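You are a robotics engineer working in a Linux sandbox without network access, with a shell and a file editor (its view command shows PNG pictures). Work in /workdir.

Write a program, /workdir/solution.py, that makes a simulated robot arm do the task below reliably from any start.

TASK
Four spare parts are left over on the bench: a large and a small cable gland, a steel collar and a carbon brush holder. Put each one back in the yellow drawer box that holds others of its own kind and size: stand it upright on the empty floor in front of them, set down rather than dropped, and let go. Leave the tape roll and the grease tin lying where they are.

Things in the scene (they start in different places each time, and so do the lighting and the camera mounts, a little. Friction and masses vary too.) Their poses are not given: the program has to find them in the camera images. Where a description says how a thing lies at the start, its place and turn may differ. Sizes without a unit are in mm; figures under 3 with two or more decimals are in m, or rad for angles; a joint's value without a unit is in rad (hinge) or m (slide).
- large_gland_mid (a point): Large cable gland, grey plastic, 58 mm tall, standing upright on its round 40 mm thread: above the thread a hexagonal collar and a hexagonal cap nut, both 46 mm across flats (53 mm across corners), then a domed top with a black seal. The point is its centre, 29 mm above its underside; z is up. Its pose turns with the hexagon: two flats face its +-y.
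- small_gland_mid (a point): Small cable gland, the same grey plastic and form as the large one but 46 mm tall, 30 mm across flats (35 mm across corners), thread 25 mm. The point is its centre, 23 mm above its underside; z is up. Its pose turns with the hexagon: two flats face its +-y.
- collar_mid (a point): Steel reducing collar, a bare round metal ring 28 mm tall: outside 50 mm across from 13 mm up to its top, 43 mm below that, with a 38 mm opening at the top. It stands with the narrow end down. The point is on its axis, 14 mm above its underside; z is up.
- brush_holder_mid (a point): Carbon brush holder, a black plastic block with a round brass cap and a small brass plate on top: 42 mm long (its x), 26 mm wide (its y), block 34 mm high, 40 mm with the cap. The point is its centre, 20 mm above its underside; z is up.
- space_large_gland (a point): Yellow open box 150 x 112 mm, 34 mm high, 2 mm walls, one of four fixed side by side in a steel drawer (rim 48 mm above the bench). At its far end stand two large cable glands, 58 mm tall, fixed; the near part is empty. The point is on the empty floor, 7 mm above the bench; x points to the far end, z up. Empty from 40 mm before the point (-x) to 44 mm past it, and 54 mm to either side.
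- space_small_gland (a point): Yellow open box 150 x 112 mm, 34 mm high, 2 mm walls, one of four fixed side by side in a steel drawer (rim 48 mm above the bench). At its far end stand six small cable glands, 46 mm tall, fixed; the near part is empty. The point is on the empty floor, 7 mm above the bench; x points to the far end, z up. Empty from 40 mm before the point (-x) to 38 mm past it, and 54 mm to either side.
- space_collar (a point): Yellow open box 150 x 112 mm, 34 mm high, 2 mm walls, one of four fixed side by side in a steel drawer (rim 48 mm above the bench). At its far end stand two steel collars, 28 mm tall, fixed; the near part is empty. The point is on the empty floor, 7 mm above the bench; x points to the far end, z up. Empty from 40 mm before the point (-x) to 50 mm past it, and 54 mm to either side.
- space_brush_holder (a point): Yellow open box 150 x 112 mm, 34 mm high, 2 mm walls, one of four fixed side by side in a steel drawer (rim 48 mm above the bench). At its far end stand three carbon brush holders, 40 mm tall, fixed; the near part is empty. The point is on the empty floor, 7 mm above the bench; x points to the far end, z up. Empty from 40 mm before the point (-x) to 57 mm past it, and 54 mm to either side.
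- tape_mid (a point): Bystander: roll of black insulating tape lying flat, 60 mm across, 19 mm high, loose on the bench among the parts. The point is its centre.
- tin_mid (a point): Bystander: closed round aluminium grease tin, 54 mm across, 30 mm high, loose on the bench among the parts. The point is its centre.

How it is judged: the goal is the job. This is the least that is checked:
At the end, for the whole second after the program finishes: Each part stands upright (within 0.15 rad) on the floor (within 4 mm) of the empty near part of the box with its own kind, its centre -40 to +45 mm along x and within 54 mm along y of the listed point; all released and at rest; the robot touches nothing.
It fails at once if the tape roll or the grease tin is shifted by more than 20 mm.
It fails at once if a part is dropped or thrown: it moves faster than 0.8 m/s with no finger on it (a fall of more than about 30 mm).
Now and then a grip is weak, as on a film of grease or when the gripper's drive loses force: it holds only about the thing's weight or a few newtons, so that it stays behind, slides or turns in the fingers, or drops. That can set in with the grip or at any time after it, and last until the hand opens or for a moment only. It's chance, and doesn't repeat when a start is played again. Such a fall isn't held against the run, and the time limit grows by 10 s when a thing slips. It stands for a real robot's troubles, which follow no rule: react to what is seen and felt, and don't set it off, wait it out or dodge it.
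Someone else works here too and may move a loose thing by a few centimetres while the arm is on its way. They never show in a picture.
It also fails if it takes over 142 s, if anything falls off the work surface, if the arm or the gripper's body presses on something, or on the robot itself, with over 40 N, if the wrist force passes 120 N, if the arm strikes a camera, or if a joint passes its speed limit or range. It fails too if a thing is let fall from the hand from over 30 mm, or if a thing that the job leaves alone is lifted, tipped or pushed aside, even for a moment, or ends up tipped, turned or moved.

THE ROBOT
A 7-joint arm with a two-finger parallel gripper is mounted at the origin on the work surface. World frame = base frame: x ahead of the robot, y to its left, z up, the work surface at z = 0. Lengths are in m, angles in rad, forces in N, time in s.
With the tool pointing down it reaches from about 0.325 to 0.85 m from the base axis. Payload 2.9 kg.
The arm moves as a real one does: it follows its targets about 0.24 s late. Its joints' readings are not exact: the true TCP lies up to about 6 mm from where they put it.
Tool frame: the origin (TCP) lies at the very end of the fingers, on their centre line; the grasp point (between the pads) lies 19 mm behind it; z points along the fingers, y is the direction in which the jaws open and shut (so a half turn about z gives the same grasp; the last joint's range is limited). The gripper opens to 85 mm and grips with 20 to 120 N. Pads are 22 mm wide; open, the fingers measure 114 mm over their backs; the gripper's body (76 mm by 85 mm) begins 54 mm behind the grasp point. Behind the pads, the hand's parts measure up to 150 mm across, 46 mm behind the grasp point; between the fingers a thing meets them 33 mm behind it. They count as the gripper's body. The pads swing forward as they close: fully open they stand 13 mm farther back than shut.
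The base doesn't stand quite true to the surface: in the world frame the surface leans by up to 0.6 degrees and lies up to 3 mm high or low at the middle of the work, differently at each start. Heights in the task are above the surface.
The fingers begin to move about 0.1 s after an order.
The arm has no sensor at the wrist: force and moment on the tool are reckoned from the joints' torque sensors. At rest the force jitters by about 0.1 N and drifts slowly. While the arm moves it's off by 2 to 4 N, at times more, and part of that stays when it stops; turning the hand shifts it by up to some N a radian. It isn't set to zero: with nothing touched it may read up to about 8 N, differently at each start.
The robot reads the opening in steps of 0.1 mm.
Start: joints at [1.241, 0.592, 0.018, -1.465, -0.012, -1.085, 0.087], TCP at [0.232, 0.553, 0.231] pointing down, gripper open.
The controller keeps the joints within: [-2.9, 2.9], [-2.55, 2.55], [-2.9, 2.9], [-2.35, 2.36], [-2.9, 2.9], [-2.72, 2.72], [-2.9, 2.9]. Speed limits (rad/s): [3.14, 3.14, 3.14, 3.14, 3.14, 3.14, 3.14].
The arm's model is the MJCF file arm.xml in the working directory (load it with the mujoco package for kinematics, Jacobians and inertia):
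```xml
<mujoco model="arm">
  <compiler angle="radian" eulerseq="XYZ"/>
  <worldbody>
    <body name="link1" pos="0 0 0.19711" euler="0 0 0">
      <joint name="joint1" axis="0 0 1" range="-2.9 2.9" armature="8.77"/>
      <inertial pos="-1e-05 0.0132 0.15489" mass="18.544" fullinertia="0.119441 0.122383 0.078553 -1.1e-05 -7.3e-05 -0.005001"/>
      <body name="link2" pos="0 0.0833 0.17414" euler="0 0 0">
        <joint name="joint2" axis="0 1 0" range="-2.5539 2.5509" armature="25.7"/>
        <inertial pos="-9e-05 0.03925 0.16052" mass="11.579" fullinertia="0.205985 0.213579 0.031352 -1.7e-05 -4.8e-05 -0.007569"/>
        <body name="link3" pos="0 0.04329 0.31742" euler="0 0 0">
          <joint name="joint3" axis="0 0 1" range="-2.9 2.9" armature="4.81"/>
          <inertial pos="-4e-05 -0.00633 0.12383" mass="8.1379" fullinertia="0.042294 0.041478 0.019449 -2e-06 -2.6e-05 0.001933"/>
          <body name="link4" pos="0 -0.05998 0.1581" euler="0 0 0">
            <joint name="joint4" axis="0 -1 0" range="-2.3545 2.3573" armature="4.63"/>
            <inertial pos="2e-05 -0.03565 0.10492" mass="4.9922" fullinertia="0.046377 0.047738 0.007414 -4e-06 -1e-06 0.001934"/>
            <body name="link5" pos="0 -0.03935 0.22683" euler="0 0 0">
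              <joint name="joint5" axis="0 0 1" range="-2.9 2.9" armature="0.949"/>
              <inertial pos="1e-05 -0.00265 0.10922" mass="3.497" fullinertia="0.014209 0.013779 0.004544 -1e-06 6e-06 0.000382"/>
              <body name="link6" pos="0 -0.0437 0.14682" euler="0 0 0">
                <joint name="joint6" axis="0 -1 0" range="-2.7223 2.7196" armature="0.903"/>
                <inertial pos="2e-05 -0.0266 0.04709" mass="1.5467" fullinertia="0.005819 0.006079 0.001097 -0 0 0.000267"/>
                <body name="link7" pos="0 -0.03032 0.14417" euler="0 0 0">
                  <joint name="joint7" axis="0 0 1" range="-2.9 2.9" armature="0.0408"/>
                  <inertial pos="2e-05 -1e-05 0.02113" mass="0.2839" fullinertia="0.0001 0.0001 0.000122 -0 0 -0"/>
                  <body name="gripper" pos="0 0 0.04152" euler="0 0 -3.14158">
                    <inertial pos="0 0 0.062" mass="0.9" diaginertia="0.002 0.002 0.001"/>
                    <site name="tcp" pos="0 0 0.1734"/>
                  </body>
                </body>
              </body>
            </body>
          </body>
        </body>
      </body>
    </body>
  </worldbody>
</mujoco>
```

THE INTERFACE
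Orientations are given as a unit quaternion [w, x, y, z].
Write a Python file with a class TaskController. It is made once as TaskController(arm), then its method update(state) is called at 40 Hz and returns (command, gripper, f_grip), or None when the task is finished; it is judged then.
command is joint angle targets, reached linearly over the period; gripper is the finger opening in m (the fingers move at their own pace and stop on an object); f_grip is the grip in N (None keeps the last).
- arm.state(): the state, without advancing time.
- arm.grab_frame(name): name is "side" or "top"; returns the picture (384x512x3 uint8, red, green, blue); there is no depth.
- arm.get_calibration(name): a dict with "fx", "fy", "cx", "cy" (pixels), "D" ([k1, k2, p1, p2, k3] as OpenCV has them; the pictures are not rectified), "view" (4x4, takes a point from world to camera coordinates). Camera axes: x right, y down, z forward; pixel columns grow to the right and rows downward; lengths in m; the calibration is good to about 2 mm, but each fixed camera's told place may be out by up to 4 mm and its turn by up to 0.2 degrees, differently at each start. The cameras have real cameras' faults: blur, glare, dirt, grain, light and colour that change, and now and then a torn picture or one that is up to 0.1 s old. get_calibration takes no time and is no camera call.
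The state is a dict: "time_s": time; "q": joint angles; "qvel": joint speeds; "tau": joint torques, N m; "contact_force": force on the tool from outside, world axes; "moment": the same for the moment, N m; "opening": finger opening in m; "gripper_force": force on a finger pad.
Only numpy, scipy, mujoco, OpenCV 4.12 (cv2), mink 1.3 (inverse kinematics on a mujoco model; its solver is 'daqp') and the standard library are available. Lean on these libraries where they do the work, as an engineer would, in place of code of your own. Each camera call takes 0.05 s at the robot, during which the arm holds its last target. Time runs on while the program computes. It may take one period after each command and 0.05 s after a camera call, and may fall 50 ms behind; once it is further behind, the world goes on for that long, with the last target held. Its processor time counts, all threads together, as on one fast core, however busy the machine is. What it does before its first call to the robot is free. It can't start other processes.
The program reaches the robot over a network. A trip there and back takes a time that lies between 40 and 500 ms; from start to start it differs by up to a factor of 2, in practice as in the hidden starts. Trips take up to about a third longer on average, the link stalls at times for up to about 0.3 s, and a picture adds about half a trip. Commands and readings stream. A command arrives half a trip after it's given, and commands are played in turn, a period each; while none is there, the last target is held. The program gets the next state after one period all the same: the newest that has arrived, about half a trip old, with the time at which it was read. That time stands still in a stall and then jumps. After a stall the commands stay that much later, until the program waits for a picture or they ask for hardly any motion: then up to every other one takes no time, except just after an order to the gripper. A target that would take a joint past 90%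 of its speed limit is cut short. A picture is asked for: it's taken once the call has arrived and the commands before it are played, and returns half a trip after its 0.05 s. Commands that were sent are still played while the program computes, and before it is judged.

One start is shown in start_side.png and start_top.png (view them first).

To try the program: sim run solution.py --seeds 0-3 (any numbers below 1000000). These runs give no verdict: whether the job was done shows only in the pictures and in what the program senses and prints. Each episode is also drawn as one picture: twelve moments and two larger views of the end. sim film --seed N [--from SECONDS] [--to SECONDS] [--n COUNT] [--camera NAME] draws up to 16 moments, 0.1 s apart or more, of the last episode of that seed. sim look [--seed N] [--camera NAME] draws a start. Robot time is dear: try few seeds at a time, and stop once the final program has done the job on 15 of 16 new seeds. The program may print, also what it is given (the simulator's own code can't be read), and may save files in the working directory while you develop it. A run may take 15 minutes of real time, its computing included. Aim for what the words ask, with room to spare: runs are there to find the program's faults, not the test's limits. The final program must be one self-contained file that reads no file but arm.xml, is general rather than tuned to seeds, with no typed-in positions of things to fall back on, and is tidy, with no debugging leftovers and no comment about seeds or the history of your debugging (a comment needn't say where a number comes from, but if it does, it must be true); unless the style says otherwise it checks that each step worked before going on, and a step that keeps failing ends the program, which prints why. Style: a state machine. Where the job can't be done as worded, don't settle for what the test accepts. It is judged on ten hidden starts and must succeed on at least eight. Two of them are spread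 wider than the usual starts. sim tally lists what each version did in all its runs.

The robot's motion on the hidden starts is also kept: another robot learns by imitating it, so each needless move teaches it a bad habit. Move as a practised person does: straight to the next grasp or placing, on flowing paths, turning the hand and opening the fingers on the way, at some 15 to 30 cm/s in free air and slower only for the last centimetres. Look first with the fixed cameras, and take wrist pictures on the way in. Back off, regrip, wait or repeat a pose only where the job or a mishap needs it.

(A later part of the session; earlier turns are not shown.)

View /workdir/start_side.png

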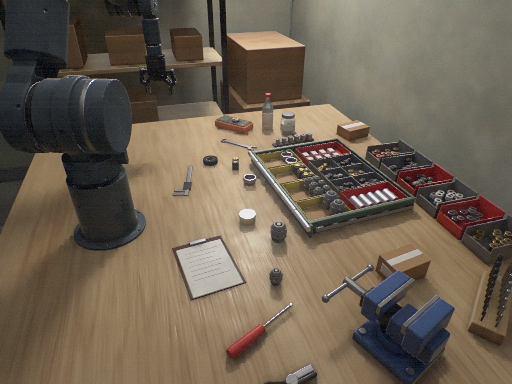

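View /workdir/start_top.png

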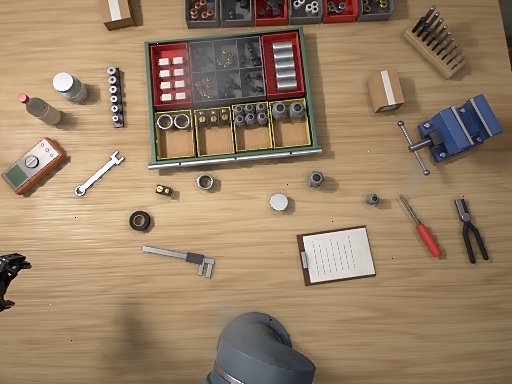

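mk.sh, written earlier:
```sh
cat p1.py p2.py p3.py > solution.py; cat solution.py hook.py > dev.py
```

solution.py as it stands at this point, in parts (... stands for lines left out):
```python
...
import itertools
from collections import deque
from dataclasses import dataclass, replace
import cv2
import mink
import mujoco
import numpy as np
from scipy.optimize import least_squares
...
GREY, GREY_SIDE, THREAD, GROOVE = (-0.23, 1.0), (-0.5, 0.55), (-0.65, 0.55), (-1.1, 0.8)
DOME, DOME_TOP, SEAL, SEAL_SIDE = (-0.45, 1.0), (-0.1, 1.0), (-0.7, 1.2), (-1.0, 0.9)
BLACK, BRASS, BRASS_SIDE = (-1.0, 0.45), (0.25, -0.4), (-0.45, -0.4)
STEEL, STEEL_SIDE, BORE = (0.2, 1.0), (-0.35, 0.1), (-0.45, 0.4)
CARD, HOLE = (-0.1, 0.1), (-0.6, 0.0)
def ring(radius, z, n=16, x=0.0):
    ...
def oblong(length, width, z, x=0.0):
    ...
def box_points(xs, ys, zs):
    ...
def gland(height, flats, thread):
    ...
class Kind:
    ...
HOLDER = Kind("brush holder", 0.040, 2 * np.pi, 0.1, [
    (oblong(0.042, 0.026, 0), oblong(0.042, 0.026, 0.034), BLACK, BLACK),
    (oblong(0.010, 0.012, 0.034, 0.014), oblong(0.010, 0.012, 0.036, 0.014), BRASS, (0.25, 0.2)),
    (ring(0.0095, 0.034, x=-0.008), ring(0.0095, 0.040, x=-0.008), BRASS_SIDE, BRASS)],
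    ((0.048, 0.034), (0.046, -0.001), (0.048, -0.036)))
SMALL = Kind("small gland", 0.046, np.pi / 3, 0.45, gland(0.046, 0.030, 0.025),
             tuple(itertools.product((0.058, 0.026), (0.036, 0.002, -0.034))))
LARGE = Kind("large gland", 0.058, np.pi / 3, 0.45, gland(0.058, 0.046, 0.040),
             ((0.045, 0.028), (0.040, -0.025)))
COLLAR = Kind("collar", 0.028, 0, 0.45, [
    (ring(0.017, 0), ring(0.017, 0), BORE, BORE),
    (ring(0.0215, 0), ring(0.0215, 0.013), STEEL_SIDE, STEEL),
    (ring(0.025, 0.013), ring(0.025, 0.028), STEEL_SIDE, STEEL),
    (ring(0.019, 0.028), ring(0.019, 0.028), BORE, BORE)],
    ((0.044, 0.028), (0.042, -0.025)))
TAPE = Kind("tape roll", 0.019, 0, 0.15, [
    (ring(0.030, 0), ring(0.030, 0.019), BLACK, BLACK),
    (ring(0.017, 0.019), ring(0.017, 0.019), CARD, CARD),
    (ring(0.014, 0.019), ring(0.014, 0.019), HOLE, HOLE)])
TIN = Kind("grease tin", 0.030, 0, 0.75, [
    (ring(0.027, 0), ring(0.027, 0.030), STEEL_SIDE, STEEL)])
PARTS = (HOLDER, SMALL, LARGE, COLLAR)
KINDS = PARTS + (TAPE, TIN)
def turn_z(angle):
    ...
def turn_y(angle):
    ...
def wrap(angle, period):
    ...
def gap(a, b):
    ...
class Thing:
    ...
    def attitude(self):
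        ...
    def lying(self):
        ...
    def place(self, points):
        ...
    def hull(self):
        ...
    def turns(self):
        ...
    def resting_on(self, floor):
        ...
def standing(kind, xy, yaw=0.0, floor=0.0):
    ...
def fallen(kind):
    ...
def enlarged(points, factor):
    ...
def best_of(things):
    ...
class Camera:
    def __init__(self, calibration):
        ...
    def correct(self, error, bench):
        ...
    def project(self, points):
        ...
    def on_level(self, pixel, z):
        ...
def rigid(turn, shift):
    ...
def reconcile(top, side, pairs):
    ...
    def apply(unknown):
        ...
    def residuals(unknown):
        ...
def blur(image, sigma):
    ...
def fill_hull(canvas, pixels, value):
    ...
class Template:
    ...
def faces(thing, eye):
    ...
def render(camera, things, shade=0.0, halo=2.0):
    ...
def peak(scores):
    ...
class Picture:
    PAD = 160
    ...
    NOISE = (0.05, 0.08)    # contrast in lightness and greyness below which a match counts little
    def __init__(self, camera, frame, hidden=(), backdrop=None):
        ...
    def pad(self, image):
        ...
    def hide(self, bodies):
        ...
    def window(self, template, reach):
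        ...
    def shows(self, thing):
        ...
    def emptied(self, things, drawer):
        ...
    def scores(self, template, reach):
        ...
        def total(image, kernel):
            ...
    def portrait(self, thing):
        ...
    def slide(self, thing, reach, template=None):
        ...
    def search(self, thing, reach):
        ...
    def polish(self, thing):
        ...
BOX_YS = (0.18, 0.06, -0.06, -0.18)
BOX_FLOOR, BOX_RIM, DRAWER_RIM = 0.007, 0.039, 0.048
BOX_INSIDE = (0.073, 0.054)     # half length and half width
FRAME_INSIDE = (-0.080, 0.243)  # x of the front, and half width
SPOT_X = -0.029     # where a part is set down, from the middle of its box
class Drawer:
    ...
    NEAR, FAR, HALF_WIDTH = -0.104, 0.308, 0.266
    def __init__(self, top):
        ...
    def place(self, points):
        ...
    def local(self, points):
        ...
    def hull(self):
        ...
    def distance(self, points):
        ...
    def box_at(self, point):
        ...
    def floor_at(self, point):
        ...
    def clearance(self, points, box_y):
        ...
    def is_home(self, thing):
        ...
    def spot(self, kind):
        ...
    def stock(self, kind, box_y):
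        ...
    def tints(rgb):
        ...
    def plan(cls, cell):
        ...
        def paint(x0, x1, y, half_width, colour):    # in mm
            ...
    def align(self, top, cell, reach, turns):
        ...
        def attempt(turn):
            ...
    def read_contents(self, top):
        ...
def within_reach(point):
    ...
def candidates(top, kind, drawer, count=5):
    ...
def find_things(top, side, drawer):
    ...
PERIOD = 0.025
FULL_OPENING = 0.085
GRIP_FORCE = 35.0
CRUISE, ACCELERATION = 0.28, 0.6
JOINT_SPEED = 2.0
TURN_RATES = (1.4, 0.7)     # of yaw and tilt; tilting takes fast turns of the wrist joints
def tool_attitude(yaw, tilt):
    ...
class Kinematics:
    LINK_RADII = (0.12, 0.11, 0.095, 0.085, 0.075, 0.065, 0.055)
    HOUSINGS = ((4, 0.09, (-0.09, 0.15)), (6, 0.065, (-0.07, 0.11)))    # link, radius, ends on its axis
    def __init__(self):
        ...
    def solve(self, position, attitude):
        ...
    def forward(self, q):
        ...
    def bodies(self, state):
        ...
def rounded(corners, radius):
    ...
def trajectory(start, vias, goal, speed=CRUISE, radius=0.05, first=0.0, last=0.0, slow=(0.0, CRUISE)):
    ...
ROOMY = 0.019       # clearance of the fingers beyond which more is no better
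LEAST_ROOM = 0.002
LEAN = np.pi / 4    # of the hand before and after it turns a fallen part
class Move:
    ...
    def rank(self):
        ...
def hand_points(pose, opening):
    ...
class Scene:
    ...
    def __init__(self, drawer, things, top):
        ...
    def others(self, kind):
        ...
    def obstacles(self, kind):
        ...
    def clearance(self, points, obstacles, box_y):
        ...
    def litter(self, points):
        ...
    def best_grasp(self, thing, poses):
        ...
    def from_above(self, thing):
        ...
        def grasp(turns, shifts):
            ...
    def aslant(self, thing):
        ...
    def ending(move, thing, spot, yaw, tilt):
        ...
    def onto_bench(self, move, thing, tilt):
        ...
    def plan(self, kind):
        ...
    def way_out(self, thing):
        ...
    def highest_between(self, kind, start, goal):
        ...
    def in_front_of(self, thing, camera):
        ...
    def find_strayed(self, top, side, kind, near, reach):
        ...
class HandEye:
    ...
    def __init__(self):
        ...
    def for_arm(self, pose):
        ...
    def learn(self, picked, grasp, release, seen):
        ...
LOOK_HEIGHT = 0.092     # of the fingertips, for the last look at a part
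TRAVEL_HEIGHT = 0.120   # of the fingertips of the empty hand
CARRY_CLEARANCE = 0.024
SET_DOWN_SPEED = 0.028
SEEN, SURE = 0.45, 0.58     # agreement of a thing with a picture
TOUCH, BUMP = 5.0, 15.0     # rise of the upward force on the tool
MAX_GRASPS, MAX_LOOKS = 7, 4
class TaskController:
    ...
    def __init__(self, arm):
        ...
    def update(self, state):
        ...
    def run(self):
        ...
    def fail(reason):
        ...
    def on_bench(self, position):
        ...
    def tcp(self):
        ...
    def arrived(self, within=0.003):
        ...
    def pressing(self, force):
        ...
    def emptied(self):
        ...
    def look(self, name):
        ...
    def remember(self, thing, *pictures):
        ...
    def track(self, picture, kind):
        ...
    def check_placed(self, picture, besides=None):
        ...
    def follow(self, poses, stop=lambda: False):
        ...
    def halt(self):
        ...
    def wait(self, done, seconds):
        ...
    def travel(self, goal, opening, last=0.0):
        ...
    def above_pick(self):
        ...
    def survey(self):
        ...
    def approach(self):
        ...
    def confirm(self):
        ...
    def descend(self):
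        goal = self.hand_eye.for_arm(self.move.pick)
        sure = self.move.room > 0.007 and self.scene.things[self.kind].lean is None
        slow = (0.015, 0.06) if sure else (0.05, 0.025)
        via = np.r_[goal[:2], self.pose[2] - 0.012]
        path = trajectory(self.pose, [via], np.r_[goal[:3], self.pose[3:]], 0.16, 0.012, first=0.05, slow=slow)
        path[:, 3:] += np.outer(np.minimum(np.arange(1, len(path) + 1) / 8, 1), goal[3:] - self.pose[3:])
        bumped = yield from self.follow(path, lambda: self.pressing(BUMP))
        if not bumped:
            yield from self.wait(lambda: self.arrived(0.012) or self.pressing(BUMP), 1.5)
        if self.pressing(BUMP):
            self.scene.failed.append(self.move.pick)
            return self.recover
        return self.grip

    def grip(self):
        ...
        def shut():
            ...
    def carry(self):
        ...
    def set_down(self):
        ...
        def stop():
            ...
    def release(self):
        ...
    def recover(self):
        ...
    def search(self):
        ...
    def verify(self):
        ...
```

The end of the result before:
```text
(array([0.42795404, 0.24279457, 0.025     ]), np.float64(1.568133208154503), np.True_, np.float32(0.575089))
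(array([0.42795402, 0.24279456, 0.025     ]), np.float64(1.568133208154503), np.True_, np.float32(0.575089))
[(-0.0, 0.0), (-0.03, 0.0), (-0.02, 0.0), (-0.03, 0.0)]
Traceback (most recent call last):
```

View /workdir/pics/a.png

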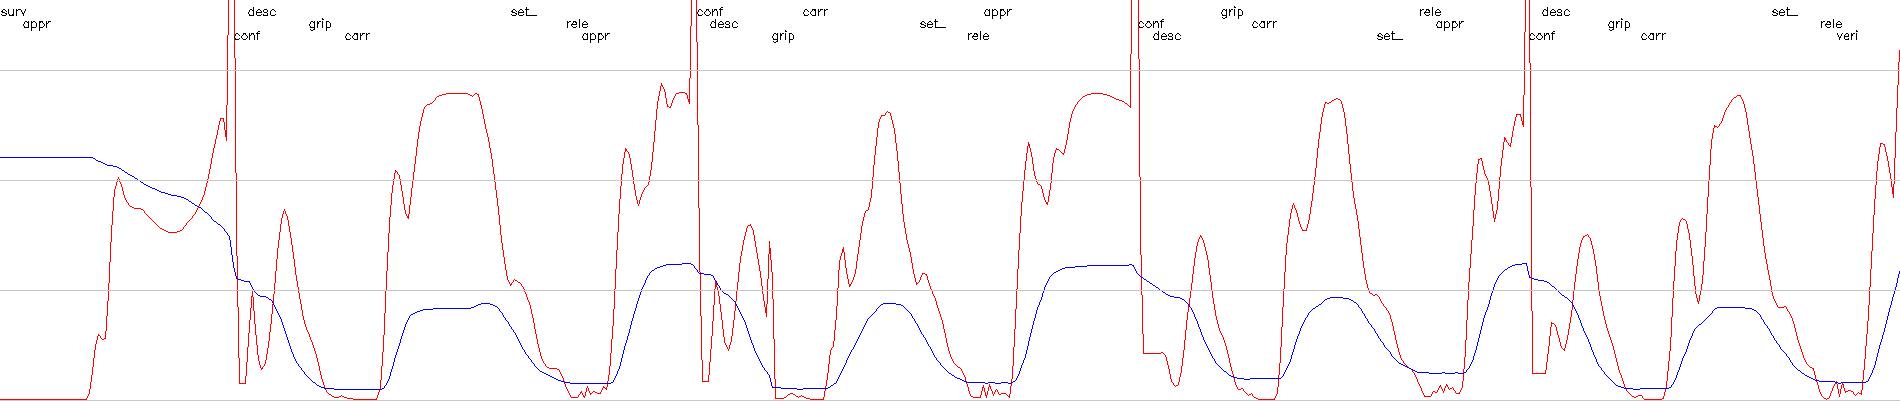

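```bash
cd /workdir; sed -i 's/self.arrived(0.012) or self.pressing(BUMP)/self.arrived(0.018) or self.pressing(BUMP)/' p3.py; sh mk.sh; wc solution.py; awk 'length>120{print FILENAME": "FNR": "length}' p?.py; sed -n '/^# -* the task/,$p' solution.py
```

```bash
cd /workdir; sed -n '/^# -* planning/,/^# -* the task/p' solution.py
```

```text
 1294  7411 64053 solution.py
p3.py: 524: 121
pl.py: 2: 135
pl.py: 3: 166
# ------------------------------------------------------------------ the task

LOOK_HEIGHT = 0.092     # of the fingertips, for the last look at a part
TRAVEL_HEIGHT = 0.120   # of the fingertips of the empty hand
CARRY_CLEARANCE = 0.024
SET_DOWN_SPEED = 0.028
SEEN, SURE = 0.45, 0.58     # agreement of a thing with a picture
TOUCH, BUMP = 5.0, 15.0     # rise of the upward force on the tool
MAX_GRASPS, MAX_LOOKS = 7, 4


class TaskController:
    """A state machine. Each state is a generator that yields once per period and returns the next state.

    survey -> approach -> confirm -> descend -> grip -> carry -> set_down -> release -> approach or verify,
    with recover and search for a part that was missed, lost or is not where it should be.
    """

    def __init__(self, arm):
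        self.arm = arm
        self.kinematics = Kinematics()
        self.cameras = {name: Camera(arm.get_calibration(name)) for name in ("top", "side")}
        self.bench, self.hand_eye = np.eye(4), HandEye()
        self.state = self.pose = self.scene = None
        self.command, self.pending = None, deque()     # joint targets: the last one, and those to come
        self.backdrops = {}
        self.opening = FULL_OPENING
        self.lift_forces = deque(maxlen=12)
        self.portraits = {}         # by kind and camera
        self.waiting = list(PARTS)
        self.unchecked = {}         # placed part: what its hand-eye measurement needs, if it gives one
        self.grasps = dict.fromkeys(PARTS, 0)
        self.kind = self.move = self.gripped_at = self.held = self.lost_near = self.just_found = None
        self.slipped = False
        self.machine = self.run()

    def update(self, state):
        self.state = state
        self.lift_forces.append(state["contact_force"][2])
        if self.pose is None:
            self.command = state["q"]
            self.kinematics.configuration.update(self.command)
            position, attitude = self.kinematics.forward(self.command)
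            self.pose = np.r_[position, np.arctan2(attitude[1, 0], attitude[0, 0]), 0.0]
        if not self.pending:
            if next(self.machine, True):
                return None
            joints = self.kinematics.solve((self.bench @ np.r_[self.pose[:3], 1])[:3], tool_attitude(*self.pose[3:]))
            periods = 1 + int(np.abs(joints - self.command).max() / (JOINT_SPEED * PERIOD))
            self.pending.extend(np.linspace(self.command, joints, periods + 1)[1:])
        self.command = self.pending.popleft()
        force = 2 * GRIP_FORCE if self.slipped and self.opening == 0 else GRIP_FORCE
        return self.command, self.opening, force

    def run(self):
        state = self.survey
        while state:
            state = yield from state()

    @staticmethod
    def fail(reason):
        print(f"Stopped: {reason}.")

    # ---- senses

    def on_bench(self, position):
        return (position - self.bench[:3, 3]) @ self.bench[:3, :3]

    def tcp(self):
        return self.on_bench(self.kinematics.forward(self.state["q"])[0])

    def arrived(self, within=0.003):
        return np.linalg.norm(self.tcp() - self.pose[:3]) < within

    def pressing(self, force):
        return self.lift_forces[-1] - np.median(self.lift_forces) > force

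    def emptied(self):
        """Whether the held part is gone; notes on the way if the grip gives."""
        opening = self.state["opening"]
        self.slipped |= abs(opening - self.held) > 0.002 or self.state["gripper_force"] < 0.7 * GRIP_FORCE
        return opening < 0.72 * self.held

    def look(self, name):
        frame = self.arm.grab_frame(name)
        before, self.state = self.state, self.arm.state()
        swept = [np.vstack(pair) for pair in zip(self.kinematics.bodies(before), self.kinematics.bodies(self.state))]
        return Picture(self.cameras[name], frame, swept, self.backdrops.get(name))

    def remember(self, thing, *pictures):
        """Take a thing's pose as known, and keep how it looks in the pictures that show it."""
        self.scene.things[thing.kind], self.portraits[thing.kind] = thing, {}
        for picture in pictures:
            picture.hide(self.scene.in_front_of(thing, picture.camera))
            if picture.shows(thing) > 0.4:
                self.portraits[thing.kind][picture.camera] = picture.portrait(thing)

    def track(self, picture, kind):
        """Look for a loose thing at its place and, if it was moved, near it; False if it is not seen."""
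        thing, scene = self.scene.things[kind], self.scene
        in_front = scene.in_front_of(thing, picture.camera)
        picture.hide(in_front)
        here = picture.slide(thing, 3, self.portraits[kind].get(picture.camera))
        if here.score > SURE and gap(here.centre, thing.centre) < 0.006:
            return True
        if picture.shows(thing) < 0.4 or thing.lean is not None or scene.drawer.distance(thing.centre) < 0:
            return False
        picture.hide(in_front + [other.hull() for other in scene.others(kind)])
        moved = picture.polish(picture.search(thing, 24))
        if gap(moved.centre, thing.centre) < 0.008:
            return moved.score > SEEN
        if moved.score < max(SURE, picture.slide(thing, 0).score + 0.1) or gap(moved.centre, thing.centre) > 0.09:
            return False
        self.remember(moved, picture)
        return True

    def check_placed(self, picture, besides=None):
        """Tick off the placed parts that a picture shows upright in their boxes."""
        for kind, handling in list(self.unchecked.items()):
            thing = self.scene.things[kind]
            picture.hide(self.scene.in_front_of(thing, picture.camera))
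            if kind is besides or picture.shows(thing) < 0.6:
                continue
            seen = picture.slide(thing, 5)
            toppled = replace(thing, lean=fallen(kind)[0]).resting_on(BOX_FLOOR)
            benefit = 0.08 if handling else 0.02    # of the doubt, for a part that was held firmly
            if (seen.score > SURE and self.scene.drawer.is_home(seen)
                    and seen.score + benefit > picture.search(toppled, 6).score):
                self.remember(seen)
                del self.unchecked[kind]
                # From the side, only the dark holder is placed exactly enough against a box's walls.
                if handling and (kind is HOLDER or picture.camera is self.cameras["top"]):
                    self.hand_eye.learn(*handling, seen.centre)

    # ---- motion

    def follow(self, poses, stop=lambda: False):
        """Returns True if stop cut the motion short."""
        for self.pose in poses:
            yield
            if stop():
                return True
        return False

    def halt(self):
        """Take back the part of a descent that the lagging arm has yet to make."""
        self.pose = np.r_[self.pose[:2], max(self.pose[2], self.tcp()[2] - 0.001), self.pose[3:]]

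    def wait(self, done, seconds):
        for _ in range(round(seconds / PERIOD)):
            if done():
                break
            yield
        return done()

    def travel(self, goal, opening, last=0.0):
        """Take the empty hand up, across and down to goal, setting its opening once it is clear."""
        start = self.pose
        across = gap(start, goal) > 0.03
        height = max(TRAVEL_HEIGHT, goal[2], start[2]) if across else goal[2]
        vias = [np.r_[start[:2], height]] if start[2] < LOOK_HEIGHT - 0.01 else []
        if across and (vias or gap(start, goal) > 0.12):
            vias.append(np.r_[goal[:2], min(height, max(TRAVEL_HEIGHT + 0.02, goal[2]))])
        for self.pose in trajectory(start, vias, goal, last=last):
            if min(self.tcp()[2] + 0.02, self.pose[2]) > BOX_RIM + 0.03:
                self.opening = opening
            yield

    def above_pick(self):
        pose = self.hand_eye.for_arm(self.move.pick)
        return np.r_[pose[:2], LOOK_HEIGHT, pose[3:]]

    # ---- states

    def survey(self):
        for _ in range(MAX_LOOKS):
            top, side = self.look("top"), self.look("side")
            drawer = Drawer(top)
            lead = drawer.read_contents(top)
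            things = find_things(top, side, drawer)
            if drawer.score > 0.5 and lead > 0.12 and things and min(t.score for t in things) > SEEN - 0.05:
                break
            yield
        else:
            return self.fail("the drawer and the six loose things were not recognised")
        pairs = [(thing, side.slide(thing, 5)) for thing in things]
        self.bench = reconcile(top.camera, side.camera, [pair for pair in pairs if pair[1].score > 0.55])
        self.pose[:3] = self.on_bench(self.pose[:3])
        drawer.align(top, 0.002, 0.012, np.arange(-0.02, 0.021, 0.01))
        things = [top.slide(thing, 4) for thing in things]
        self.scene = Scene(drawer, things, top)
        for name, picture in (("top", top), ("side", side)):
            self.backdrops[name] = picture.backdrop = picture.emptied(things, drawer)
        for thing in things:
            self.remember(thing, top, side)
        return self.approach

    def approach(self):
        """Go to the nearest waiting part that has enough room around it, or else to the one with most.

        The brush holder goes first: it is the most forgiving, and once placed it shows the hand-eye error.
        """
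        enough = 0.005 + 2.5 * np.sqrt(self.hand_eye.spread[1, 1])
        moves = {}
        for kind in sorted(self.waiting, key=lambda k: (k is not HOLDER, gap(self.scene.things[k].centre, self.pose))):
            move = self.scene.plan(kind)
            if move:
                moves[kind] = move
                if move.room >= enough:
                    break
        self.kind = max(moves, key=lambda kind: moves[kind].room, default=self.waiting[0])
        self.move = moves.get(self.kind)
        if not self.move or self.move.room < LEAST_ROOM:
            return self.fail(f"there is no room to grip the {self.kind.name}")
        self.grasps[self.kind] += 1
        if self.grasps[self.kind] > MAX_GRASPS:
            return self.fail(f"the {self.kind.name} is not in its box after {MAX_GRASPS} tries")
        yield from self.travel(self.above_pick(), self.move.opening, last=0.08)
        return self.confirm

    def confirm(self):
        """A last look from above the part, since it or its neighbours may have been moved."""
        known, part = dict(self.scene.things), self.scene.things[self.kind]
        side = self.look("side")
        self.check_placed(side)
        seen = self.track(side, self.kind) or self.just_found is self.kind
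        # The side camera misjudges the distance of a moved part that it sees only in part.
        if not seen or (self.scene.things[self.kind] is not part and side.shows(self.scene.things[self.kind]) < 0.85):
            seen = self.track(self.look("top"), self.kind) or seen
        self.just_found = None
        if not seen:
            self.lost_near = part.centre
            return self.search
        near = [kind for kind, thing in known.items()
                if gap(thing.centre, part.centre) < 0.16 and self.scene.drawer.distance(thing.centre) > 0]
        for kind in near:
            if kind is not self.kind:
                self.track(side, kind)
        if any(self.scene.things[kind] is not known[kind] for kind in near):
            self.move = self.scene.plan(self.kind)
            if not self.move or self.move.room < 0.006:
                return self.approach
            self.opening = self.move.opening
            if gap(self.pose, self.above_pick()) > 0.012 or abs(self.pose[3] - self.move.pick[3]) > 0.1:
                yield from self.travel(self.above_pick(), self.move.opening)
        return self.descend

    def descend(self):
        goal = self.hand_eye.for_arm(self.move.pick)
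        sure = self.move.room > 0.007 and self.scene.things[self.kind].lean is None
        slow = (0.015, 0.06) if sure else (0.05, 0.025)
        via = np.r_[goal[:2], self.pose[2] - 0.012]
        path = trajectory(self.pose, [via], np.r_[goal[:3], self.pose[3:]], 0.16, 0.012, first=0.05, slow=slow)
        path[:, 3:] += np.outer(np.minimum(np.arange(1, len(path) + 1) / 8, 1), goal[3:] - self.pose[3:])
        bumped = yield from self.follow(path, lambda: self.pressing(BUMP))
        if not bumped:
            yield from self.wait(lambda: self.arrived(0.018) or self.pressing(BUMP), 1.5)
        if self.pressing(BUMP):
            self.scene.failed.append(self.move.pick)
            return self.recover
        return self.grip

    def grip(self):
        self.opening, self.slipped = 0.0, False
        width, openings = self.move.width, deque(maxlen=8)

        def shut():
            openings.append((self.state["time_s"], self.state["opening"]))
            (then, before), (now, opening) = openings[0], openings[-1]
            stalled = now - then > 0.12 and before - opening < 0.0005 and opening < self.move.opening - 0.003
            return stalled or self.state["gripper_force"] > 0.8 * GRIP_FORCE

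        if self.unchecked:
            yield
            self.check_placed(self.look("top"))
        yield from self.wait(shut, 2.0)
        self.held, self.gripped_at = self.state["opening"], self.pose
        part = self.scene.things[self.kind]
        squarely = part.lean is None and (part.kind is not HOLDER or abs(wrap(part.yaw - self.pose[3], np.pi / 2)) < 0.1)
        slack = 0.010 if squarely else width - 0.020    # the jaws turn a part that they meet askew
        if not width - slack < self.held < width + 0.006:
            self.scene.failed.append(self.move.pick)
            self.opening = self.move.opening
            yield from self.wait(lambda: self.state["opening"] > self.opening - 0.003, 1.5)
            return self.recover
        return self.carry

    def carry(self):
        way_out = self.scene.way_out(self.scene.things[self.kind])
        if way_out.any():
            yield from self.follow(trajectory(self.pose, [], self.pose + [*way_out, 0.002, 0, 0], 0.05))
        start, put = self.pose, self.hand_eye.for_arm(self.move.put)
        in_hand = max(start[2] - self.scene.drawer.floor_at(start[:3]), 0.035 * abs(start[4]) / LEAN)
        height = in_hand + self.scene.highest_between(self.kind, start, put) + CARRY_CLEARANCE
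        # The floor's height is less sure after a long way or a turn of the part.
        doubt = 0.005 + 0.01 * gap(start, put) + 0.01 * abs(put[4])
        path = trajectory(start, [np.r_[start[:2], height], np.r_[put[:2], height]], put + [0, 0, doubt, 0, 0],
                          radius=0.035, last=SET_DOWN_SPEED, slow=(0.035, 0.08))
        if (yield from self.follow(path, lambda: self.emptied() or (self.slipped and gap(self.pose, put) < 0.001))):
            self.halt()
        return self.recover if self.emptied() else self.set_down

    def set_down(self):
        """Lower the part until it is felt to stand. In a weak grip it may hang lower, and yields unfelt."""
        def stop():
            return self.pressing(TOUCH) or self.emptied()

        put, firm = self.hand_eye.for_arm(self.move.put), not self.slipped
        path = trajectory(self.pose, [], put - [0, 0, 0.002, 0, 0], SET_DOWN_SPEED, first=SET_DOWN_SPEED)
        yield from self.follow(path, lambda: stop() or (firm and self.slipped))
        if firm and self.slipped and not stop():
            self.halt()
            return self.set_down
        yield from self.wait(lambda: stop() or self.arrived(0.002), 1.0)
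        if not stop() and not self.slipped:
            yield from self.follow(trajectory(self.pose, [], put - [0, 0, 0.012, 0, 0], 0.008),
                                   lambda: stop() or self.slipped)
        self.halt()
        if self.emptied():
            return self.recover
        self.slipped |= abs(self.tcp()[2] - put[2]) > 0.008     # then the outcome is in doubt
        return self.release

    def release(self):
        kind, held, picked = self.kind, self.state["opening"], self.scene.things[self.kind].centre
        self.remember(self.move.result)
        home = self.scene.drawer.is_home(self.move.result)
        self.opening = min(held + (0.010 if home and held > 0.04 else 0.016), FULL_OPENING)
        yield
        if home:
            self.waiting.remove(kind)
            self.unchecked[kind] = None if self.slipped else (picked, self.gripped_at, self.pose)
            if self.waiting:
                top = self.look("top")
                self.check_placed(top, besides=kind)
                for other in self.waiting + [TAPE, TIN]:
                    self.track(top, other)
        if not (yield from self.wait(lambda: self.state["opening"] > held + 0.004, 2.0)):
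            return self.fail("the fingers did not open")
        if not home:
            self.lost_near = self.move.result.centre
            return self.search
        return self.approach if self.waiting else self.verify

    def recover(self):
        """Stop going down at once. A part that never got far is looked for where it stood."""
        here, part = self.tcp(), self.scene.things[self.kind]
        self.lost_near = np.r_[here[:2] + self.hand_eye.offset, 0]
        stayed = self.opening == 0 and gap(self.lost_near, part.centre) < 0.015 and here[2] < 0.085
        self.halt()
        if not stayed:
            self.pose = self.pose + [0, 0, 0.01, 0, 0]
        yield
        return self.approach if stayed else self.search

    def search(self):
        """Swing the arm out of the top camera's way and find the part again, however it lies."""
        kind, scene = self.kind, self.scene
        bearing = np.arctan2(self.lost_near[1], self.lost_near[0])
        for attempt in range(MAX_LOOKS):
            aside = min(bearing + 0.5, 1.15) if attempt == 0 else max(1.0, min(bearing + 0.5, 1.15))
            yaw = np.clip(self.pose[3], aside - 1.5, aside + 1.5)
            yield from self.travel(np.array([0.46 * np.cos(aside), 0.46 * np.sin(aside), 0.14, yaw, 0]), 0.06)
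            yield from self.wait(lambda: self.arrived(0.02), 1.5)
            top, side = self.look("top"), self.look("side")
            for other in scene.others(kind):
                if scene.drawer.distance(other.centre) > 0:
                    self.track(top, other.kind)
            found = scene.find_strayed(top, side, kind, self.lost_near, 45 if attempt == 0 else 110)
            if found and found.score > (SURE if attempt == 0 else SEEN):
                break
        else:
            return self.fail(f"the {kind.name} was not found again")
        self.remember(found, top, side)
        self.unchecked.pop(kind, None)
        self.waiting = [other for other in self.waiting if other is not kind]
        if not scene.drawer.is_home(found):
            self.waiting.append(kind)
            self.just_found = kind
        self.check_placed(top)
        return self.approach if self.waiting else self.verify

    def verify(self):
        """Rise clear of the drawer and see that every part stands in its box."""
        if self.pose[2] < TRAVEL_HEIGHT:
            yield from self.travel(np.r_[self.pose[:2], TRAVEL_HEIGHT + 0.01, self.pose[3:]], self.opening)
            yield from self.wait(lambda: self.arrived(0.02), 1.5)
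        for name in ("side", "top"):
            if self.unchecked:
                self.check_placed(self.look(name))
        if self.unchecked:
            self.kind = next(iter(self.unchecked))
            self.lost_near = self.scene.things[self.kind].centre
            return self.search
        print("Done: all four parts stand in their boxes.")
        return None
```

```text
# ------------------------------------------------------------------ planning

ROOMY = 0.019       # clearance of the fingers beyond which more is no better
LEAST_ROOM = 0.002
LEAN = np.pi / 4    # of the hand before and after it turns a fallen part


@dataclass
class Move:
    """One grasp and one placing; poses are (x, y, z, yaw, tilt) as the cameras see them."""
    pick: np.ndarray
    width: float
    opening: float
    room: float
    value: float
    put: np.ndarray = None
    result: Thing = None

    def rank(self):
        return self.room > LEAST_ROOM, self.value


def hand_points(pose, opening):
    """Points on the outside of the fingers and of the hand."""
    half = opening / 2
    sections = ((0.0, 0.011, 0.014), (0.02, 0.011, 0.016), (0.038, 0.014, 0.022), (0.052, 0.020, 0.032))
    fingers = [box_points((-side, 0, side), np.outer((-1, 1), (half, half + back)).ravel(), (-behind,))
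               for behind, side, back in sections]
    body = box_points((-0.038, 0.038), (-0.043, 0, 0.043), (-0.073, -0.12))
    return np.vstack(fingers + [body]) @ tool_attitude(*pose[3:]).T + pose[:3]


class Scene:
    """What is known of the bench, and the moves that are possible in it."""

    def __init__(self, drawer, things, top):
        self.drawer, self.camera = drawer, top.camera
        self.things = {thing.kind: thing for thing in things}
        self.failed = []    # grasp poses that came to nothing
        self.fixed = [thing for kind, y in drawer.box_y.items() for thing in drawer.stock(kind, y)]
        grey = top.channels[1][top.PAD:-top.PAD, top.PAD:-top.PAD]
        levels = np.clip(grey * 50 + 160, 0, 255).astype(np.uint8)
        tools = (cv2.absdiff(levels, cv2.medianBlur(levels, 61)) > 18).astype(np.float32)
        fill_hull(tools, self.camera.project(drawer.hull()), 0)
        for thing in things:
            fill_hull(tools, self.camera.project(enlarged(thing.hull(), 1.3)), 0)
        self.tools = cv2.dilate(tools, np.ones((5, 5)))

    def others(self, kind):
        return [thing for thing in self.things.values() if thing.kind is not kind]

    def obstacles(self, kind):
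        """Rows of (x, y, radius, top) for all things but one part."""
        rows = []
        for thing in self.others(kind) + self.fixed:
            hull = thing.hull()
            rows.append([*thing.centre[:2], gap(hull.T, thing.centre).max(), hull[:, 2].max()])
        return np.array(rows)

    def clearance(self, points, obstacles, box_y):
        level = gap(points.T[:, :, None], obstacles.T) - obstacles[:, 2]
        return min(np.maximum(level, points[:, 2:] - obstacles[:, 3]).min(),
                   self.drawer.clearance(points, box_y).min())

    def litter(self, points):
        """The share of the low points that lie over tools and other unmodelled things."""
        u, v = np.rint(self.camera.project(points[points[:, 2] < 0.06])).astype(int).T
        return self.tools[np.clip(v, 0, len(self.tools) - 1), np.clip(u, 0, self.tools.shape[1] - 1)].mean()

    def best_grasp(self, thing, poses):
        """Of the (pose, penalty) pairs, the one and the opening that leave the fingers most room."""
        hull, obstacles, box_y = thing.hull(), self.obstacles(thing.kind), self.drawer.box_at(thing.centre)
        moves = []
        for pose, penalty in poses:
            penalty += 0.02 * sum(gap(pose, old) < 0.012 and abs(wrap(pose[3] - old[3], np.pi)) < 0.3
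                                  for old in self.failed)
            width = np.ptp(hull @ tool_attitude(*pose[3:])[:, 1])
            if thing.kind in (SMALL, LARGE) and not thing.lying:    # the turn of a hexagon is only roughly seen
                width = 2 * gap(hull.T, thing.centre).max()
            for spare in (0.048, 0.036, 0.028, 0.020, 0.012):
                opening = min(width + spare, FULL_OPENING)
                points = hand_points(pose, opening)
                around = self.clearance(points, obstacles, box_y)
                room = min((opening - width) / 2, around)
                value = min(room, ROOMY) - penalty - 0.03 * self.litter(points)
                moves.append(Move(pose, width, opening, room, value))
                if around > spare / 2 and value > room - penalty - 0.001:
                    break
        return max(moves, key=Move.rank)

    def from_above(self, thing):
        if thing.lying or thing.kind is HOLDER:
            turns = [(thing.yaw, 0.0), (thing.yaw + np.pi / 2, 0.007)]
        elif thing.kind.period:
            turns = [(thing.yaw + i * np.pi / 6, 0.004 * (i % 2)) for i in range(6)]
        else:
            turns = [(self.drawer.yaw + i * np.pi / 12, 0.0) for i in range(12)]
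        z = max(self.drawer.floor_at(thing.centre) + 0.009, thing.hull()[:, 2].max() - 0.040)

        def grasp(turns, shifts):
            poses = []
            for (yaw, penalty), shift in itertools.product(turns, shifts):
                turn = wrap(yaw - self.drawer.yaw, np.pi)
                point = thing.centre + shift * turn_z(yaw)[:, 0]
                poses.append((np.r_[point[:2], z, self.drawer.yaw + turn, 0],
                              penalty + 0.002 * abs(turn) + 0.4 * abs(shift)))
            return self.best_grasp(thing, poses)

        move = grasp(turns, (0.0,))
        if move.room < 0.005:   # against a wall: jaws along it, and pads off the part's middle
            square = [(self.drawer.yaw + turn, 0.008) for turn in (0, np.pi / 2)]
            shifts = (0, -0.005, 0.005) if thing.kind is COLLAR else (0, -0.006, 0.006, -0.010, 0.010, -0.014, 0.014)
            move = max(move, grasp(turns + square, shifts), key=Move.rank)
        return move

    def aslant(self, thing):
        """A grasp from which a quarter turn about the jaws stands a lying part up, or lays an inverted one down."""
        heading = thing.yaw
        if not thing.lying:
            sideways = np.arctan2(thing.centre[1], thing.centre[0]) + np.pi / 2
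            step = np.pi / 12 if not thing.kind.period else min(thing.kind.period, np.pi)
            heading += step * round((sideways - heading) / step)
        yaw = wrap(heading, np.pi)
        tilt = LEAN if np.cos(yaw - heading) > 0 else -LEAN
        along = tool_attitude(yaw, tilt)[:, 2]
        depth = min((min(thing.centre[2], thing.kind.height / 2) - 0.015) / np.cos(LEAN), 0.010)
        move = self.best_grasp(thing, [(np.r_[thing.centre + depth * along, yaw, tilt], 0.0)])
        wrist = thing.centre - 0.36 * along
        return move if 0.40 < np.hypot(*wrist[:2]) < 0.76 and wrist[0] < 0.66 and abs(wrist[1]) < 0.55 else None

    @staticmethod
    def ending(move, thing, spot, yaw, tilt):
        """The move completed so that it leaves the thing at spot, with the hand at yaw and tilt."""
        turn = tool_attitude(yaw, tilt) @ tool_attitude(*move.pick[3:]).T
        attitude = turn @ thing.attitude
        axis = attitude[:, 2] if abs(attitude[2, 2]) < 0.5 else attitude[:, 0]
        heading = np.arctan2(axis[1], axis[0])
        lean = None if attitude[2, 2] > 0.5 else turn_z(-heading) @ attitude
        result = Thing(thing.kind, np.array(spot), heading, lean).resting_on(spot[2])
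        put = np.r_[result.centre + turn @ (move.pick[:3] - thing.centre), yaw, tilt]
        return replace(move, put=put, result=result)

    def onto_bench(self, move, thing, tilt):
        """The move completed at a near, free place on the bench, the part's axis across the arm."""
        obstacles, options = self.obstacles(thing.kind), []
        axis = thing.yaw - move.pick[3]
        for x, y in itertools.product(np.arange(0.39, 0.55, 0.03), np.arange(-0.27, 0.28, 0.03)):
            across = np.arctan2(y, x) + np.pi / 2 - (0 if tilt else axis)
            yaw = min((a for a in across + np.pi * np.arange(-3, 4) if abs(a) < 2.0),
                      key=lambda a: abs(a - move.pick[3]))
            option = self.ending(move, thing, (x, y, 0.0), yaw, tilt)
            points = np.vstack([hand_points(option.put, FULL_OPENING), ring(0.04, 0.005, 8) + [x, y, 0]])
            room = self.clearance(points, obstacles, None)
            value = min(room, 0.035) - 0.1 * self.litter(points) - 0.03 * gap((x, y), thing.centre)
            if room > 0.008:
                options.append((value, option))
        return max(options, key=lambda option: option[0], default=(0, None))[1]

    def plan(self, kind):
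        """The next move for a part: into its box if it stands, else toward standing it up."""
        thing = self.things[kind]
        if thing.lean is None:
            return self.ending(self.from_above(thing), thing, self.drawer.spot(kind), self.drawer.yaw, 0.0)
        move = self.aslant(thing) if self.drawer.distance(thing.centre) > 0 else None
        if move and move.value > 0.008:
            return self.onto_bench(move, thing, -move.pick[4])
        return self.onto_bench(self.from_above(thing), thing, 0.0)

    def way_out(self, thing):
        """The level shift that frees a thing from under the drawer's handle."""
        x, y, _ = self.drawer.local(thing.hull()).T
        under = x.max() - Drawer.NEAR + 0.002
        if under > 0 and x.mean() < Drawer.NEAR + 0.01 and np.abs(y).min() < Drawer.HALF_WIDTH:
            return -(under + 0.006) * turn_z(self.drawer.yaw)[:2, 0]
        return np.zeros(2)

    def highest_between(self, kind, start, goal):
        obstacles = self.obstacles(kind)
        line = np.linspace(start[:2], goal[:2], 25)
        passed = gap(line.T[:, :, None], obstacles.T).min(0) < obstacles[:, 2] + 0.035
        return obstacles[passed, 3].max(initial=DRAWER_RIM)

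    def in_front_of(self, thing, camera):
        """The known bodies that may hide some of a thing from a camera."""
        distance = np.linalg.norm(thing.centre - camera.position)
        bodies = [other.hull() for other in self.others(thing.kind)
                  if np.linalg.norm(other.centre - camera.position) < distance]
        foot = np.r_[thing.centre[:2], 0]
        sight = foot + np.outer((0.3, 0.6, 1.0), camera.position - foot) * DRAWER_RIM / camera.position[2]
        box_y = self.drawer.box_at(foot)
        if box_y is not None:
            length, width = BOX_INSIDE
            nearer = box_y + width * np.sign(self.drawer.local(camera.position)[1] - box_y)
            walls = (box_points((-length, length), (nearer,), (BOX_FLOOR, BOX_RIM)),
                     box_points((-length,), (box_y - width, box_y + width), (BOX_FLOOR, BOX_RIM)),
                     box_points((Drawer.NEAR, FRAME_INSIDE[0]), (box_y - 0.1, box_y + 0.1), (0, DRAWER_RIM)))
            bodies += [self.drawer.place(wall) for wall in walls]
        elif self.drawer.distance(sight).min() < 0:
            bodies.append(self.drawer.hull())
        return bodies

    def find_strayed(self, top, side, kind, near, reach):
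        """A part in any resting attitude, within reach pixels of a point; scored on both pictures."""
        others, options = [other.hull() for other in self.others(kind)], []
        top.halo = side.halo = 3.5
        for lean in [None] + fallen(kind):
            top.hide([enlarged(hull, 1.3) for hull in others])
            rough = top.search(Thing(kind, np.array(near, float), lean=lean).resting_on(0.0), reach)
            if rough.score < 0.25 or not within_reach(rough.centre):
                continue
            rough = rough.resting_on(self.drawer.floor_at(rough.centre))
            for picture in (top, side):
                picture.hide(others + self.in_front_of(rough, picture.camera))
            found = top.polish(top.search(rough, 3))
            for option in (found, top.polish(replace(found, yaw=found.yaw + np.pi))):
                share = 0.5 * min(side.shows(option) / 0.6, 1)
                options.append(replace(option, score=(1 - share) * option.score + share * side.slide(option, 2).score))
        top.halo = side.halo = Picture.halo
        return best_of(options) if options else None


class HandEye:
    """Kalman estimate of the level offset between where the cameras see a point and where the arm has it."""

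    def __init__(self):
        self.offset = np.array([0.0, 0.0045])     # the mean measured in this cell
        self.spread = np.eye(2) * 0.0035 ** 2

    def for_arm(self, pose):
        return pose - np.r_[self.offset, 0, 0, 0]

    def learn(self, picked, grasp, release, seen):
        """From a part seen at picked, gripped at pose grasp, let go at pose release and then seen again.

        The jaws centre a part, but along the pads it keeps the error with which it was gripped.
        """
        kept = np.outer(turn_z(release[3])[:2, 0], turn_z(grasp[3])[:2, 0])
        effect = np.eye(2) - kept
        surprise = seen[:2] - release[:2] - kept @ (picked[:2] - grasp[:2]) - effect @ self.offset
        if np.linalg.norm(surprise) < 0.018:
            gain = self.spread @ effect.T @ np.linalg.inv(effect @ self.spread @ effect.T + np.eye(2) * 0.0025 ** 2)
            self.offset = self.offset + gain @ surprise
            self.spread = self.spread - gain @ effect @ self.spread + np.eye(2) * 0.001 ** 2


# ------------------------------------------------------------------ the task
```

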